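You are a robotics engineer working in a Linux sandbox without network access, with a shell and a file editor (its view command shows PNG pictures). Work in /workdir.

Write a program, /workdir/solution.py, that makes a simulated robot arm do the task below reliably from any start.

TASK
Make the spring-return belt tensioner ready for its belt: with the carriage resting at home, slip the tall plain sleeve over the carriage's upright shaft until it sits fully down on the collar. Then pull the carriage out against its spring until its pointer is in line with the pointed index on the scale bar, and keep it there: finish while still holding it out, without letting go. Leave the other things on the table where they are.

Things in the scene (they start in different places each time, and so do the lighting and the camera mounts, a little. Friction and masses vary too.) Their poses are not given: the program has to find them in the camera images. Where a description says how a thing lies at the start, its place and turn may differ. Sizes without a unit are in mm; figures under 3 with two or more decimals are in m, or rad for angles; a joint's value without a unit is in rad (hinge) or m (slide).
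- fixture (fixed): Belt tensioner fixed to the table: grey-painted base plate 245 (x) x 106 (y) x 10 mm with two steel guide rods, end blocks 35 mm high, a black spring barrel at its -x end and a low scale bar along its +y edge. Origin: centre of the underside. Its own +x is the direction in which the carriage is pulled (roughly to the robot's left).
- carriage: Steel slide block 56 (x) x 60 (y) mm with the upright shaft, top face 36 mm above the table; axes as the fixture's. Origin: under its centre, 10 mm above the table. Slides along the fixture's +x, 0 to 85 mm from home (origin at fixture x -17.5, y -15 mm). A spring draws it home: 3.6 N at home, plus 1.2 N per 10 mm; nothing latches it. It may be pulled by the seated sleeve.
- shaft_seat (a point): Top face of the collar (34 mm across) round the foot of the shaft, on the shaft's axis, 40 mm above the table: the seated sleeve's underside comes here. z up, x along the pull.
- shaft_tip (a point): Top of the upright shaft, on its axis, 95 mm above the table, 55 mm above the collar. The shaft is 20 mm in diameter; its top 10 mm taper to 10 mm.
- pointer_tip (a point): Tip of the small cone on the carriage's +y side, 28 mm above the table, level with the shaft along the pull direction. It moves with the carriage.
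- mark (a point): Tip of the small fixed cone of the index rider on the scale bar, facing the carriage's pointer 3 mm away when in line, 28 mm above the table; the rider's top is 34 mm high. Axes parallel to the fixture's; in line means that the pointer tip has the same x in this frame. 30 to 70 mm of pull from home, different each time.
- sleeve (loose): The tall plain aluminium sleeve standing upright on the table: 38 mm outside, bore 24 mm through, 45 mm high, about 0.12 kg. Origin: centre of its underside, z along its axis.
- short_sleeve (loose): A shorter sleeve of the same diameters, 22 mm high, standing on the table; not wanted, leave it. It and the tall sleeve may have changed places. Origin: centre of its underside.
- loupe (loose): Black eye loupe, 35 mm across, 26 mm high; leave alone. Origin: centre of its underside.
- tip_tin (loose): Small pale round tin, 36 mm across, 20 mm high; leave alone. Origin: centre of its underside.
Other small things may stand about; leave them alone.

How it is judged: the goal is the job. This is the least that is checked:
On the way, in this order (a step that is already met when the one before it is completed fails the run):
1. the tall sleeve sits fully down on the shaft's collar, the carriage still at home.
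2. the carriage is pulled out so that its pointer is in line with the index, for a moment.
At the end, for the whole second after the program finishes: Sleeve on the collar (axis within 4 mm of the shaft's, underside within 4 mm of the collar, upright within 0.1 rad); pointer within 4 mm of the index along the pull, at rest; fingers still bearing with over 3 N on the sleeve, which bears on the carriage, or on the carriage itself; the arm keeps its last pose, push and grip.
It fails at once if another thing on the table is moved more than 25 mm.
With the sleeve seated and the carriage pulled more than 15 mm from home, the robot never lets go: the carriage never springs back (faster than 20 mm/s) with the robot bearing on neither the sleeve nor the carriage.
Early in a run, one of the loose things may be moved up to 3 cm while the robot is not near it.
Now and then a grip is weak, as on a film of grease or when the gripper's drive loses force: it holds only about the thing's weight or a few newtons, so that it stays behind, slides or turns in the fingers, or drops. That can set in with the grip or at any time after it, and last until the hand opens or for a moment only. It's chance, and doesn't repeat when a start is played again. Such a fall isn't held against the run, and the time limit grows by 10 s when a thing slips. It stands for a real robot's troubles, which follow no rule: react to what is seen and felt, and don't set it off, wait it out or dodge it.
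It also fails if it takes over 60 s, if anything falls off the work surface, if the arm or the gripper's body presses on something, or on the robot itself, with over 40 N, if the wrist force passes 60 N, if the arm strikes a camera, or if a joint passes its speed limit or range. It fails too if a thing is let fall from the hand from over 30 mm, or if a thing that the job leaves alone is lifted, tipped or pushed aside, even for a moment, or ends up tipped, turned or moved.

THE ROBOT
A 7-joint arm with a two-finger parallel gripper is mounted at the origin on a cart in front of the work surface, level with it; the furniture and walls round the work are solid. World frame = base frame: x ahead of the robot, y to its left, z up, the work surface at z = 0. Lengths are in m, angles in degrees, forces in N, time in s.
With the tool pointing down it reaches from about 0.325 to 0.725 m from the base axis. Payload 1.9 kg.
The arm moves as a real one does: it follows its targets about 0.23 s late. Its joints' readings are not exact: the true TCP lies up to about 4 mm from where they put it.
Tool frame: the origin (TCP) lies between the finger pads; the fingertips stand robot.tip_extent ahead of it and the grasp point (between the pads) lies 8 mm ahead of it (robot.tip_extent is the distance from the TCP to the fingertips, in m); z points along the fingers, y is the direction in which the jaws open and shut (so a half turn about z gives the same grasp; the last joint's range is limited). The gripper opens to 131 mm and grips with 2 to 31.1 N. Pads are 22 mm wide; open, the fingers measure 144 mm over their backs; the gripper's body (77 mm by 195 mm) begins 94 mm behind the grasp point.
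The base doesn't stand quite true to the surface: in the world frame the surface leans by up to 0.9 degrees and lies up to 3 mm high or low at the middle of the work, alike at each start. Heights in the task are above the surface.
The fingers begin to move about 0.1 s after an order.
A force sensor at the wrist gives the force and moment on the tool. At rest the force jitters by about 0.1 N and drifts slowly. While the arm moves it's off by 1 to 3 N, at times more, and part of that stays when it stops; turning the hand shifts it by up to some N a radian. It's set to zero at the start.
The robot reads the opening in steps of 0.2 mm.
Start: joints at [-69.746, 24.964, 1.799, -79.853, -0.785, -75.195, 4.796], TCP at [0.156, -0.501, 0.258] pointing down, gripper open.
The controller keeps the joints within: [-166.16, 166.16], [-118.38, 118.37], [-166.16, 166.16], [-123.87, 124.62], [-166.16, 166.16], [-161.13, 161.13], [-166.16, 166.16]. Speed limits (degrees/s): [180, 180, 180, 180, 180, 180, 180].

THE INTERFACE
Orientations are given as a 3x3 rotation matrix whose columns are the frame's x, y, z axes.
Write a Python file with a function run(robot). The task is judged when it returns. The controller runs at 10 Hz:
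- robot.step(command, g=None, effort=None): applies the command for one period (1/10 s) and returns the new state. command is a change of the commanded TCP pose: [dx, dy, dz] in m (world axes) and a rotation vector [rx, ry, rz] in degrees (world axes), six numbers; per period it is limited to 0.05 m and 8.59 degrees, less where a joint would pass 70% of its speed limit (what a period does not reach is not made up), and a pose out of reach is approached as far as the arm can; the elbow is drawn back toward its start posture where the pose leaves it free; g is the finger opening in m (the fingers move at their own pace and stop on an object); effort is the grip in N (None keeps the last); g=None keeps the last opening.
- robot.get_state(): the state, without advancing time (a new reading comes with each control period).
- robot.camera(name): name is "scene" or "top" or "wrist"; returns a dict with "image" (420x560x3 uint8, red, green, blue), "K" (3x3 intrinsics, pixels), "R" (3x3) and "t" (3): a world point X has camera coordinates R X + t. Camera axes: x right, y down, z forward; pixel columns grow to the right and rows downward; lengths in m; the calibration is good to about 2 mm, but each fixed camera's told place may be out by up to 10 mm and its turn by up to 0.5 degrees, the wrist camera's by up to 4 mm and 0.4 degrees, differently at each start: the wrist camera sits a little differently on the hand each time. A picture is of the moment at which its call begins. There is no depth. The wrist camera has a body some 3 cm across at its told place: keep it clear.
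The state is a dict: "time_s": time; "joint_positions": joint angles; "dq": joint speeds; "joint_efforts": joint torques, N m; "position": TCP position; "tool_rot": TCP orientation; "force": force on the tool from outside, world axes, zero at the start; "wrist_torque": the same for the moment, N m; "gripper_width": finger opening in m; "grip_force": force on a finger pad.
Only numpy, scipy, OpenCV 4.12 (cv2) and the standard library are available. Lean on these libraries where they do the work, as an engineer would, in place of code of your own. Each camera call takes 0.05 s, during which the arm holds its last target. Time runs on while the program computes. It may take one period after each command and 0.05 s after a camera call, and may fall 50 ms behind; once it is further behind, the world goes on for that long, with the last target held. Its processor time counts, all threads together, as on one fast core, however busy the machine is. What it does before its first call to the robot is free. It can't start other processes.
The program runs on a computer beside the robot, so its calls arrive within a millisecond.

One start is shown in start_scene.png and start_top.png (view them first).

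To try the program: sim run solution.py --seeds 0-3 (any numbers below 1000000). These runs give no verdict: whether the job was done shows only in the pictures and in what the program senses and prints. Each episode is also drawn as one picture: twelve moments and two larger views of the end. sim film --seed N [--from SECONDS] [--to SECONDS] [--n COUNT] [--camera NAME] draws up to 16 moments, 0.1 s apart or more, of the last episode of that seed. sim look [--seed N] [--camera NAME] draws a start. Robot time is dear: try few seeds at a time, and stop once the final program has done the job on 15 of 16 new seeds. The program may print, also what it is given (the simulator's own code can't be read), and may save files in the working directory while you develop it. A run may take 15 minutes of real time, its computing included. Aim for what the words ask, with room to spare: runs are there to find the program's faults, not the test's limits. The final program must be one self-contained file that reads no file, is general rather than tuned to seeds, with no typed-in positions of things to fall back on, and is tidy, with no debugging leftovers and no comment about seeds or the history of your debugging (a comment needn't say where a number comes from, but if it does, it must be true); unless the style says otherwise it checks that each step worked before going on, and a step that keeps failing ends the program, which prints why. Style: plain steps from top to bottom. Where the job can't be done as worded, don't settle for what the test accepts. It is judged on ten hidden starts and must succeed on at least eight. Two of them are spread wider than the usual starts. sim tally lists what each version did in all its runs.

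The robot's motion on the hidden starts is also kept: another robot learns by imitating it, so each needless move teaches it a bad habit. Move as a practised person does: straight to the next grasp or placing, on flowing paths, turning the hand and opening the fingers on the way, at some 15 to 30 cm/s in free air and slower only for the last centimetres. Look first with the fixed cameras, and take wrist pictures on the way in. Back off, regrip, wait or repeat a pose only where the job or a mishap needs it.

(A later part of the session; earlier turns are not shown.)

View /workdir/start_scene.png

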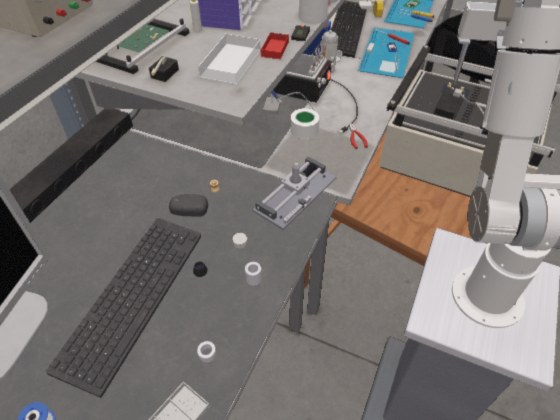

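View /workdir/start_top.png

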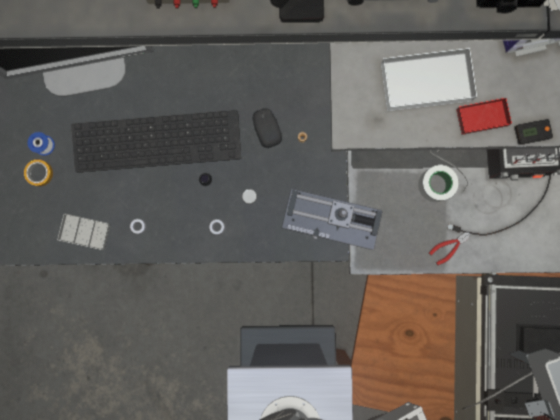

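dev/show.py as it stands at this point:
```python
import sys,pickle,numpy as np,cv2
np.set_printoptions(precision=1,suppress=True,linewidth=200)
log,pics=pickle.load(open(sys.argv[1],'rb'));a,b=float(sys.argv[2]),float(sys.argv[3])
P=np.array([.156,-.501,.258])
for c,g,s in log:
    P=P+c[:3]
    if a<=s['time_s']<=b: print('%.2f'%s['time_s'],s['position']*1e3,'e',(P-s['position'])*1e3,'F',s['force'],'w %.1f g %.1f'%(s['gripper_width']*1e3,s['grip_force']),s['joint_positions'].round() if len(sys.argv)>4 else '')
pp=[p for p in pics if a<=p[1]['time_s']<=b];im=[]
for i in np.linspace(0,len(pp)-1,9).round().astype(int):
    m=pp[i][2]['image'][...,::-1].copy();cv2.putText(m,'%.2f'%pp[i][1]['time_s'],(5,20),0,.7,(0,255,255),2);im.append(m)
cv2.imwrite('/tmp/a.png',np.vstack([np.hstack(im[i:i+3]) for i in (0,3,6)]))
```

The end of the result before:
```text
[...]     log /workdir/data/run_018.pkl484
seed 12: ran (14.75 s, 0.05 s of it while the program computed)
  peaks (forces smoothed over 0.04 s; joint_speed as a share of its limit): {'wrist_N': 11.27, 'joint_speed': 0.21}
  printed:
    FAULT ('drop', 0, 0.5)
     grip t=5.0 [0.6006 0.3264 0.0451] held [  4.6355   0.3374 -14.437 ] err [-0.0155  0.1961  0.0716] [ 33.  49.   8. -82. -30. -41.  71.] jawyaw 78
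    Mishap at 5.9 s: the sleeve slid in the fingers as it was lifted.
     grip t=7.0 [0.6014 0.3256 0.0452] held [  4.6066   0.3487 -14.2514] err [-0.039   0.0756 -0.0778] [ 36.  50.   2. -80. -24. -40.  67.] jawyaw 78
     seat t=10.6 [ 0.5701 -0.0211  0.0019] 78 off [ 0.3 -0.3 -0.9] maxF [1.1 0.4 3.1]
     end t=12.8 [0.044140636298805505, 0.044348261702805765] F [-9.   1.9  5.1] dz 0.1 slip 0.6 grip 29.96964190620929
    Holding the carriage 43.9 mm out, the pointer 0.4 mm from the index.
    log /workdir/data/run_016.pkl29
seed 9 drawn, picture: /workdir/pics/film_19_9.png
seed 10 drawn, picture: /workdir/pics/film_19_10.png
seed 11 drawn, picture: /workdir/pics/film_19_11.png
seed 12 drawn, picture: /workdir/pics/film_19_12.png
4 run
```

```bash
cd /workdir; python3 dev/show.py data/run_015* 6.3 12 >/dev/null; cp /tmp/a.png /tmp/b.png; python3 dev/show.py data/run_018* 1.5 17 j
```

View /tmp/a.png

View /tmp/b.png

```text
1.61 [ 329.8 -277.8  197.3] e [ 40.2  54.3 -14.8] F [-0.7  0.   0.1] w 131.2 g 0.0 [ -43.   11.    9. -110.   -1.  -53.    4.]
1.76 [ 354.7 -245.6  188.4] e [ 40.5  54.5 -14.8] F [0.9 0.9 0.9] w 131.2 g 0.0 [ -39.   11.   10. -112.   -2.  -51.    6.]
1.91 [ 379.7 -213.5  180.3] e [ 40.5  54.9 -15.5] F [ 0.8  0.4 -0.4] w 131.2 g 0.0 [ -35.   11.   12. -113.   -3.  -48.    7.]
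2.06 [ 404.4 -181.2  171.5] e [ 29.4  40.2 -11.5] F [0.5 0.6 0. ] w 131.2 g 0.0 [ -30.   12.   13. -114.   -5.  -46.    9.]
2.21 [ 422.8 -156.3  164.7] e [23.9 48.7 -8.4] F [ 0.7 -0.3 -0.3] w 131.2 g 0.0 [ -27.   13.   14. -114.   -6.  -44.   10.]
2.36 [ 437.7 -128.1  159.8] e [19.9 61.  -6.1] F [ 0.8 -0.3  0.1] w 107.9 g 0.0 [ -23.   14.   15. -115.   -7.  -43.   14.]
2.51 [450.7 -92.1 156.5] e [16.8 65.8 -4.8] F [0.1 0.7 0.7] w 76.1 g 0.0 [ -17.   14.   15. -115.   -9.  -41.   20.]
2.66 [461.8 -52.7 154. ] e [15.1 67.2 -4.2] F [1.  0.5 0.7] w 62.6 g 0.0 [ -12.   15.   14. -116.  -11.  -40.   27.]
2.81 [470.8 -12.4 151.2] e [15.2 67.9 -3.2] F [ 1.8 -0.5  0.1] w 62.0 g 0.0 [  -6.   16.   14. -115.  -14.  -40.   34.]
2.96 [480.2  28.3 149.3] e [14.6 68.3 -3.2] F [ 0.2 -0.1  0.6] w 62.0 g 0.0 [   0.   17.   14. -115.  -16.  -39.   42.]
3.11 [489.4  69.3 147.4] e [18.7 61.2 -5.5] F [-0.1  0.6  0.8] w 62.0 g 0.0 [   6.   18.   13. -113.  -19.  -40.   49.]
3.26 [500.4 106.5 144.1] e [21.  57.9 -7.8] F [ 0.8  0.5 -0.8] w 62.0 g 0.0 [  11.   21.   13. -111.  -21.  -40.   55.]
3.41 [512.7 141.4 139.2] e [ 15.   76.9 -12.2] F [-0.1  0.6 -0.2] w 62.0 g 0.0 [  16.   23.   12. -108.  -24.  -41.   60.]
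3.56 [522.1 183.5 132. ] e [ 10.5  82.9 -24.9] F [-0.9  0.5  0.7] w 62.0 g 0.0 [  21.   27.   12. -105.  -26.  -41.   66.]
3.71 [528.4 228.9 117.9] e [  2.1  48.5 -46.6] F [-0.7  1.8  0.7] w 62.0 g 0.0 [  26.   30.   11. -101.  -28.  -42.   72.]
3.86 [528.7 256.5  90.9] e [  1.8  21.2 -45.9] F [ 0.2  0.6 -0.8] w 62.0 g 0.0 [  30.   34.    9. -100.  -31.  -40.   77.]
4.01 [528.2 267.1  62.7] e [  0.9   8.1 -31.3] F [ 0.4  0.4 -0.9] w 62.0 g 0.0 [  33.   38.    7. -100.  -32.  -37.   80.]
4.16 [527.6 268.9  42.8] e [  1.9   5.6 -18.2] F [-0.2 -0.4 -1.1] w 62.0 g 0.0 [  34.   40.    5. -100.  -33.  -34.   81.]
4.31 [528.3 267.8  32. ] e [ 1.2  6.4 -8.3] F [ 0.  -0.  -0.6] w 62.0 g 0.0 [  35.   41.    4. -100.  -33.  -32.   82.]
4.46 [528.5 267.1  27.3] e [ 1.   7.1 -3.6] F [-0.2  0.1  0.3] w 62.0 g 0.0 [  36.   42.    3. -100.  -33.  -31.   82.]
4.56 [528.3 266.6  25.9] e [ 1.2  7.6 -2.2] F [-0.1 -0.  -0. ] w 62.0 g 0.0 [  36.   42.    3. -100.  -33.  -31.   82.]
4.66 [528.6 266.8  25.5] e [ 0.9  7.4 -1.8] F [0.1 0.  0.4] w 62.0 g 0.0 [  36.   42.    2. -100.  -32.  -31.   82.]
4.76 [528.7 266.9  25.3] e [ 0.8  7.3 -1.5] F [0.2 0.1 0.4] w 62.0 g 0.0 [  36.   42.    2. -100.  -32.  -31.   81.]
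4.86 [528.7 267.   25.1] e [ 0.8  7.3 -1.4] F [0.1 0.  0.3] w 62.0 g 0.0 [  37.   43.    1. -100.  -31.  -31.   81.]
4.96 [528.7 267.   25. ] e [ 0.8  7.3 -1.3] F [ 0.3 -0.   0.2] w 62.0 g 0.0 [  37.   43.    1. -100.  -31.  -31.   80.]
5.06 [528.7 267.   25. ] e [ 0.8  7.3 -1.2] F [0.2 0.2 0.3] w 62.0 g 0.0 [  37.   43.    0. -100.  -30.  -31.   80.]
5.16 [528.8 267.3  25. ] e [ 0.7  6.9 -1.3] F [0.5 0.6 0.2] w 48.7 g 0.0 [ 38.  43.   0. -99. -30. -30.  80.]
5.26 [528.7 267.2  25.1] e [ 0.8  7.1 -1.3] F [0.1 0.1 0.4] w 36.3 g 30.0 [ 38.  43.  -0. -99. -29. -30.  79.]
5.41 [528.7 267.   25.1] e [ 0.8  7.2 12.1] F [ 0.3 -0.5  0.5] w 36.3 g 30.0 [ 38.  43.  -1. -99. -29. -30.  79.]
5.56 [528.  266.2  31.1] e [ 1.5  8.1 33.1] F [ 0.3  0.3 -0.6] w 36.3 g 6.5 [ 38.  43.  -1. -99. -28. -31.  78.]
5.71 [529.8 267.1  51.4] e [ -1.3   1.5 -10.4] F [-0.7 -1.   0.2] w 36.3 g 6.5 [ 38.  40.  -1. -98. -27. -33.  76.]
5.81 [531.1 267.7  54.2] e [ -1.   4. -18.] F [0.3 0.3 1.5] w 36.3 g 6.5 [ 38.  40.  -1. -98. -27. -33.  76.]
5.96 [529.  264.1  43. ] e [4.3 9.5 4.6] F [0.4 0.2 0.4] w 36.3 g 6.5 [ 39.  41.  -1. -99. -26. -32.  76.]
6.11 [530.1 264.4  43.7] e [ 4.1 10.6  0.1] F [-0.3  0.   0.1] w 36.3 g 6.5 [ 39.  41.  -2. -98. -26. -33.  75.]
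6.26 [532.5 266.5  45.6] e [ 1.7  8.5 -1.9] F [-0.  -0.1 -0.3] w 36.3 g 6.5 [ 39.  42.  -2. -98. -25. -33.  75.]
6.36 [533.2 267.4  45.7] e [ 1.   7.6 -1.9] F [-0.2 -0.2  0.3] w 49.6 g 0.0 [ 39.  42.  -2. -97. -25. -33.  75.]
6.46 [533.2 267.5  45.3] e [ 0.9  7.6 -1.5] F [-0.2 -0.1  0.2] w 60.3 g 0.0 [ 39.  42.  -2. -97. -25. -33.  74.]
6.61 [533.2 267.6  45.1] e [ 1.   7.5 12.1] F [-0.   0.3  0.1] w 61.9 g 0.0 [ 39.  42.  -2. -97. -24. -33.  74.]
6.76 [533.  267.3  51.6] e [ 0.8  7.2 32.6] F [ 0.3  0.9 -0.2] w 62.0 g 0.0 [ 39.  41.  -2. -97. -24. -34.  73.]
6.91 [534.1 267.7  71.7] e [-6.7 -1.4  6.1] F [ 1.4 -0.5  1.7] w 62.0 g 0.0 [ 39.  39.  -2. -96. -23. -36.  72.]
7.06 [530.5 263.7  78.5] e [ -2.9   2.7 -26.5] F [-0.7 -0.1  0.6] w 62.0 g 0.0 [ 39.  38.  -2. -97. -22. -36.  72.]
7.21 [528.  260.4  65.2] e [ -1.1   5.3 -30.1] F [-0.3 -0.3  0. ] w 62.0 g 0.0 [ 40.  39.  -3. -98. -22. -34.  72.]
7.36 [526.3 258.9  46.6] e [  0.6   7.1 -21.3] F [-0.2  0.3 -0.9] w 62.0 g 0.0 [ 40.  41.  -4. -98. -23. -32.  73.]
7.51 [526.  258.8  33.7] e [ 1.2  7.4 -9.8] F [-0.5  0.5 -0. ] w 62.0 g 0.0 [ 41.  43.  -5. -99. -23. -30.  73.]
7.66 [526.3 258.9  27.9] e [ 0.9  7.3 -4.1] F [-0.2  0.2  0.5] w 62.0 g 0.0 [ 41.  44.  -5. -99. -23. -29.  73.]
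7.76 [526.2 258.7  26.3] e [ 1.   7.5 -2.5] F [ 0.  -0.1  0.5] w 62.0 g 0.0 [ 41.  44.  -6. -99. -22. -29.  73.]
7.86 [526.1 258.6  25.5] e [ 1.1  7.6 -1.7] F [ 0.3 -0.1 -0. ] w 62.0 g 0.0 [ 41.  44.  -6. -99. -22. -29.  73.]
7.96 [526.3 258.8  25.4] e [ 0.9  7.4 -1.6] F [ 0.  -0.  -0.1] w 62.0 g 0.0 [ 42.  44.  -6. -99. -22. -29.  73.]
8.06 [526.4 258.8  25.2] e [ 0.8  7.4 -1.4] F [ 0.1 -0.1  0.1] w 62.0 g 0.0 [ 42.  44.  -6. -98. -22. -29.  73.]
8.16 [526.4 258.8  25.1] e [ 0.8  7.4 -1.3] F [ 0.3 -0.   0.4] w 62.0 g 0.0 [ 42.  44.  -7. -98. -21. -29.  72.]
8.26 [526.4 258.8  25.1] e [ 0.8  7.3 -1.3] F [-0.1  0.   0.2] w 62.0 g 0.0 [ 42.  44.  -7. -98. -21. -29.  72.]
8.36 [526.6 259.3  25.1] e [ 0.6  6.9 -1.3] F [0.1 0.3 0.2] w 48.7 g 0.0 [ 42.  44.  -7. -98. -21. -29.  72.]
8.46 [526.5 259.1  25.2] e [ 0.7  7.1 -1.3] F [-0.1  0.1  0.1] w 36.3 g 30.0 [ 42.  44.  -7. -98. -20. -29.  72.]
8.61 [526.5 259.   25.2] e [ 0.8  7.2 12.1] F [-0.  -0.5  0.4] w 36.3 g 30.0 [ 42.  44.  -7. -98. -20. -29.  71.]
8.76 [525.6 257.8  31.1] e [ 1.6  8.4 33.2] F [-0.1  0.1 -1.2] w 36.3 g 19.6 [ 42.  44.  -7. -98. -20. -30.  71.]
8.91 [526.7 259.1  51.7] e [-0.9 -9.6 43.4] F [ 0.4  0.  -0.5] w 36.3 g 19.6 [ 42.  42.  -7. -97. -19. -32.  70.]
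9.06 [527.5 251.1  79.4] e [ -5.  -42.1  25.8] F [0.4 0.1 0.4] w 36.3 g 19.6 [ 41.  38.  -7. -97. -18. -34.  68.]
9.21 [525.4 223.8  98.6] e [ -6.3 -56.1  13.8] F [ 1.5 -1.8  0.4] w 36.3 g 19.6 [  39.   35.   -7. -100.  -18.  -35.   64.]
9.36 [522.5 186.2 110. ] e [ -6.8 -59.9   8.4] F [-0.  -0.3 -1.2] w 36.3 g 19.6 [  36.   32.   -7. -103.  -17.  -34.   60.]
9.51 [519.4 145.6 117.8] e [ -7.  -60.8   5.9] F [ 1.  -0.6 -1.3] w 36.3 g 19.6 [  32.   29.   -7. -106.  -16.  -33.   56.]
9.66 [516.1 103.5 124.1] e [ -7.2 -60.3   4.4] F [ 1.2 -1.5 -1.1] w 36.3 g 19.6 [  28.   27.   -7. -108.  -15.  -31.   50.]
9.81 [512.6  61.8 129.4] e [ -7.1 -60.1   3.6] F [ 0.3 -1.9 -0.3] w 36.3 g 19.6 [  23.   25.   -7. -110.  -14.  -30.   44.]
9.96 [509.1  20.2 134.2] e [ -6.9 -60.2   3.2] F [-0.1 -0.6  0.1] w 36.3 g 19.6 [  17.   23.   -6. -112.  -12.  -30.   38.]
10.11 [505.4 -21.4 138.7] e [ -6.7 -60.2   2.9] F [ 0.7 -0.3 -0.5] w 36.3 g 19.6 [  11.   22.   -5. -112.  -10.  -29.   31.]
10.26 [501.7 -63.  142.8] e [ -6.3 -59.7   2.7] F [ 0.7 -0.6 -0.7] w 36.3 g 19.6 [   4.   21.   -4. -113.   -8.  -30.   23.]
10.41 [ 497.8 -104.2  146.6] e [ -5.2 -52.2   1.4] F [-0.4 -1.1 -0.5] w 36.3 g 19.6 [  -3.   20.   -3. -112.   -5.  -30.   16.]
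10.56 [ 494.2 -141.4  149.8] e [ -3.8 -41.3  -1.3] F [ 0.6 -0.6 -1. ] w 36.3 g 19.6 [  -9.   20.   -2. -111.   -3.  -31.    9.]
10.71 [ 491.7 -172.2  152.1] e [ -1.4 -12.7 -19.3] F [-0.6 -0.5 -0.7] w 36.3 g 19.6 [ -14.   20.   -1. -110.   -1.  -32.    3.]
10.86 [ 489.8 -186.7  144.2] e [  0.5   1.8 -18. ] F [-0.5 -0.5 -1.3] w 36.3 g 19.6 [ -16.   22.   -0. -109.   -0.  -31.    1.]
11.01 [ 490.1 -190.3  134.2] e [  0.2   5.4 -20. ] F [-0.4  0.1 -1.2] w 36.3 g 19.6 [ -17.   23.   -0. -110.    0.  -30.   -1.]
11.16 [ 490.3 -190.5  122.8] e [  0.    5.6 -20.6] F [-0.1  1.  -0.8] w 36.3 g 19.6 [ -17.   24.   -0. -110.    1.  -28.   -1.]
11.31 [ 491.4 -189.8  111.4] e [ -1.1   4.9 -21.2] F [0.9 3.8 2.3] w 36.3 g 30.0 [ -17.   25.   -0. -111.    1.  -26.   -1.]
11.46 [ 490.9 -188.4   98.3] e [ -0.5   3.4 -20.1] F [1.  6.3 0.3] w 36.3 g 30.0 [ -17.   26.   -0. -111.    1.  -24.   -2.]
11.61 [ 490.4 -188.1   86.1] e [ -0.    3.2 -15.6] F [0.7 6.3 0.2] w 36.3 g 30.0 [ -17.   28.   -0. -112.    2.  -23.   -2.]
11.76 [ 490.  -187.9   76.2] e [ 0.4  3.  -6.8] F [0.8 6.6 1.1] w 36.3 g 30.0 [ -17.   29.   -1. -112.    2.  -21.   -2.]
11.91 [ 490.  -187.9   71.4] e [-1.   3.3 -3.2] F [-0.3  6.5  1. ] w 36.5 g 4.0 [ -16.   29.   -1. -112.    2.  -21.   -2.]
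12.06 [ 490.  -187.9   69.4] e [-0.9  3.3 -1.3] F [0.4 6.6 1.3] w 36.5 g 4.0 [ -16.   30.   -1. -112.    2.  -20.   -3.]
12.21 [ 489.9 -187.9   68.8] e [-0.9  3.3 -0.7] F [0.8 6.7 1.3] w 36.3 g 30.0 [ -16.   30.   -1. -112.    3.  -20.   -3.]
12.31 [ 488.  -193.2   69.1] e [ 1.1  8.6 -0.9] F [-0.  -1.4  0. ] w 49.4 g 0.0 [ -16.   30.   -1. -112.    3.  -20.   -3.]
12.41 [ 488.  -192.9   69.2] e [ 1.   8.3 -1.1] F [0.5 0.4 0.4] w 60.3 g 0.0 [ -16.   30.   -2. -112.    3.  -20.   -3.]
12.56 [ 488.  -192.8   69.3] e [-0.7  4.6 -3. ] F [0.1 0.1 0.3] w 61.9 g 0.0 [ -16.   30.   -2. -112.    3.  -20.   -3.]
12.71 [ 487.1 -193.9   68.3] e [ 0.2  5.8 -2.1] F [ 0.1 -0.1 -0.3] w 62.0 g 0.0 [ -16.   30.   -2. -112.    3.  -20.   -4.]
12.81 [ 486.9 -194.8   67.9] e [ 0.4  6.6 -1.6] F [ 0.  -0.2  0.2] w 62.0 g 0.0 [ -17.   30.   -2. -112.    3.  -20.   -4.]
12.91 [ 486.6 -194.8   67.5] e [ 0.7  6.7 -1.3] F [-0.2  0.1  0.4] w 62.0 g 0.0 [ -17.   30.   -2. -112.    4.  -20.   -4.]
13.01 [ 486.4 -195.4   67.5] e [ 0.9  7.2 -1.2] F [-0.   0.2  0.4] w 62.0 g 0.0 [ -17.   30.   -2. -112.    4.  -20.   -4.]
13.11 [ 486.4 -195.9   67.5] e [ 1.   7.7 -1.2] F [0.1 0.2 0.3] w 62.0 g 0.0 [ -17.   30.   -2. -112.    4.  -20.   -5.]
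13.21 [ 486.6 -195.8   67.5] e [ 0.7  7.6 -1.3] F [0.1 0.3 0.1] w 62.0 g 0.0 [ -16.   30.   -2. -112.    4.  -20.   -5.]
13.31 [ 486.7 -195.8   67.6] e [ 0.6  7.6 -1.3] F [0.3 0.1 0.2] w 62.0 g 0.0 [ -16.   30.   -2. -112.    4.  -20.   -5.]
13.41 [ 487.3 -193.6   67.4] e [-0.   5.4 -1.2] F [0.7 7.3 3.7] w 48.7 g 3.1 [ -16.   30.   -2. -112.    5.  -20.   -5.]
13.51 [ 489.6 -187.9   67.3] e [-2.3 -0.3 -1.1] F [ 0.1 10.7  6.7] w 36.3 g 29.9 [ -16.   30.   -2. -112.    5.  -20.   -5.]
13.66 [ 489.6 -187.9   67.3] e [1.  2.5 2.7] F [1.3 9.1 3.3] w 36.3 g 29.9 [ -16.   30.   -2. -112.    5.  -20.   -5.]
13.81 [ 489.5 -187.8   67.9] e [1.  2.4 1.3] F [ 1.5  6.1 -2.3] w 36.3 g 29.9 [ -15.   30.   -2. -112.    5.  -20.   -5.]
13.96 [ 489.6 -187.8   68.5] e [ 0.9  2.4 -0.2] F [ 1.2  5.5 -2.1] w 36.3 g 29.9 [ -15.   30.   -3. -112.    5.  -21.   -5.]
14.11 [ 489.9 -187.9   68.5] e [ 0.7  2.5 -1.1] F [ 0.2  5.5 -0.5] w 36.3 g 29.9 [ -15.   30.   -3. -112.    5.  -21.   -5.]
14.26 [ 490.3 -188.    68. ] e [ 0.3  2.6 -1.5] F [0.9 5.2 0. ] w 36.3 g 29.9 [ -15.   30.   -3. -111.    5.  -20.   -5.]
14.41 [ 490.6 -188.1   67.4] e [-0.1  2.7 -1.8] F [-0.2  5.7  2.6] w 36.3 g 29.9 [ -15.   31.   -3. -111.    6.  -20.   -5.]
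14.56 [ 490.7 -188.1   67.4] e [-0.2  2.7 -2.7] F [-1.7  6.6  6.8] w 36.3 g 29.9 [ -15.   31.   -3. -111.    6.  -20.   -6.]
14.71 [ 490.7 -188.1   67.3] e [-0.2  2.7 -3.6] F [-4.   7.7 11.2] w 36.3 g 29.9 [ -15.   31.   -3. -111.    6.  -20.   -6.]
14.91 [ 490.8 -188.1   67.3] e [ 1.8  9.4 -3. ] F [-6.1  9.1 16.6] w 36.3 g 29.9 [ -15.   31.   -3. -111.    6.  -20.   -6.]
15.06 [ 490.9 -188.    67.4] e [ 5.7 22.7 -2.8] F [-5.6  3.7 12.8] w 36.3 g 29.9 [ -14.   31.   -4. -111.    6.  -20.   -5.]
15.21 [ 492.8 -184.1   67.5] e [ 8.  32.7 -2.8] F [-3.8 -3.7  5.5] w 36.3 g 29.9 [ -12.   31.   -5. -111.    6.  -20.   -4.]
15.36 [ 495.8 -173.1   67.6] e [ 7.7 30.5 -3. ] F [-4.4 -4.1  6.3] w 36.3 g 29.9 [ -10.   31.   -6. -111.    6.  -20.   -2.]
15.51 [ 498.4 -163.3   67.5] e [ 6.1 24.4 -3.1] F [-5.2 -5.8  6.5] w 36.3 g 29.9 [  -8.   31.   -7. -111.    6.  -20.   -1.]
15.66 [ 500.2 -157.2   67.5] e [ 5.2 21.1 -3.2] F [-4.5 -6.   7.4] w 36.3 g 29.9 [  -7.   32.   -7. -111.    6.  -20.    0.]
15.81 [ 501.3 -153.6   67.5] e [ 4.4 18.2 -3.2] F [-5.1 -6.9  7.7] w 36.3 g 29.9 [  -6.   32.   -8. -111.    6.  -20.    1.]
15.96 [ 501.8 -151.8   67.6] e [ 3.9 16.8 -3.2] F [-5.2 -6.9  7.9] w 36.3 g 29.9 [  -5.   32.   -8. -111.    6.  -20.    1.]
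16.11 [ 502.  -151.1   67.6] e [ 3.8 16.1 -3.2] F [-5.4 -6.7  7.7] w 36.3 g 29.9 [  -5.   32.   -8. -111.    6.  -20.    1.]
16.26 [ 502.1 -150.8   67.6] e [ 3.7 16.  -3.2] F [-5.3 -7.   7.5] w 36.3 g 29.9 [  -5.   32.   -8. -111.    6.  -20.    1.]
16.41 [ 502.2 -150.6   67.6] e [ 3.7 16.  -3.2] F [-5.3 -6.8  7.9] w 36.3 g 29.9 [  -5.   32.   -8. -111.    6.  -20.    1.]
16.56 [ 502.2 -150.4   67.6] e [ 3.7 15.9 -3.2] F [-5.5 -7.1  7.7] w 36.3 g 29.9 [  -5.   32.   -8. -111.    6.  -20.    1.]
16.71 [ 502.2 -150.3   67.6] e [ 3.7 15.8 -3.2] F [-5.5 -6.7  7.9] w 36.3 g 29.9 [  -5.   32.   -8. -111.    6.  -20.    1.]
16.81 [ 502.3 -150.3   67.6] e [ 3.6 15.7 -3.2] F [-5.7 -6.7  7.8] w 36.3 g 29.9 [  -5.   32.   -8. -111.    6.  -20.    1.]
16.91 [ 502.3 -150.2   67.6] e [ 3.7 15.7 -3.2] F [-5.4 -6.9  7.7] w 36.3 g 29.9 [  -5.   32.   -8. -111.    6.  -20.    1.]
```

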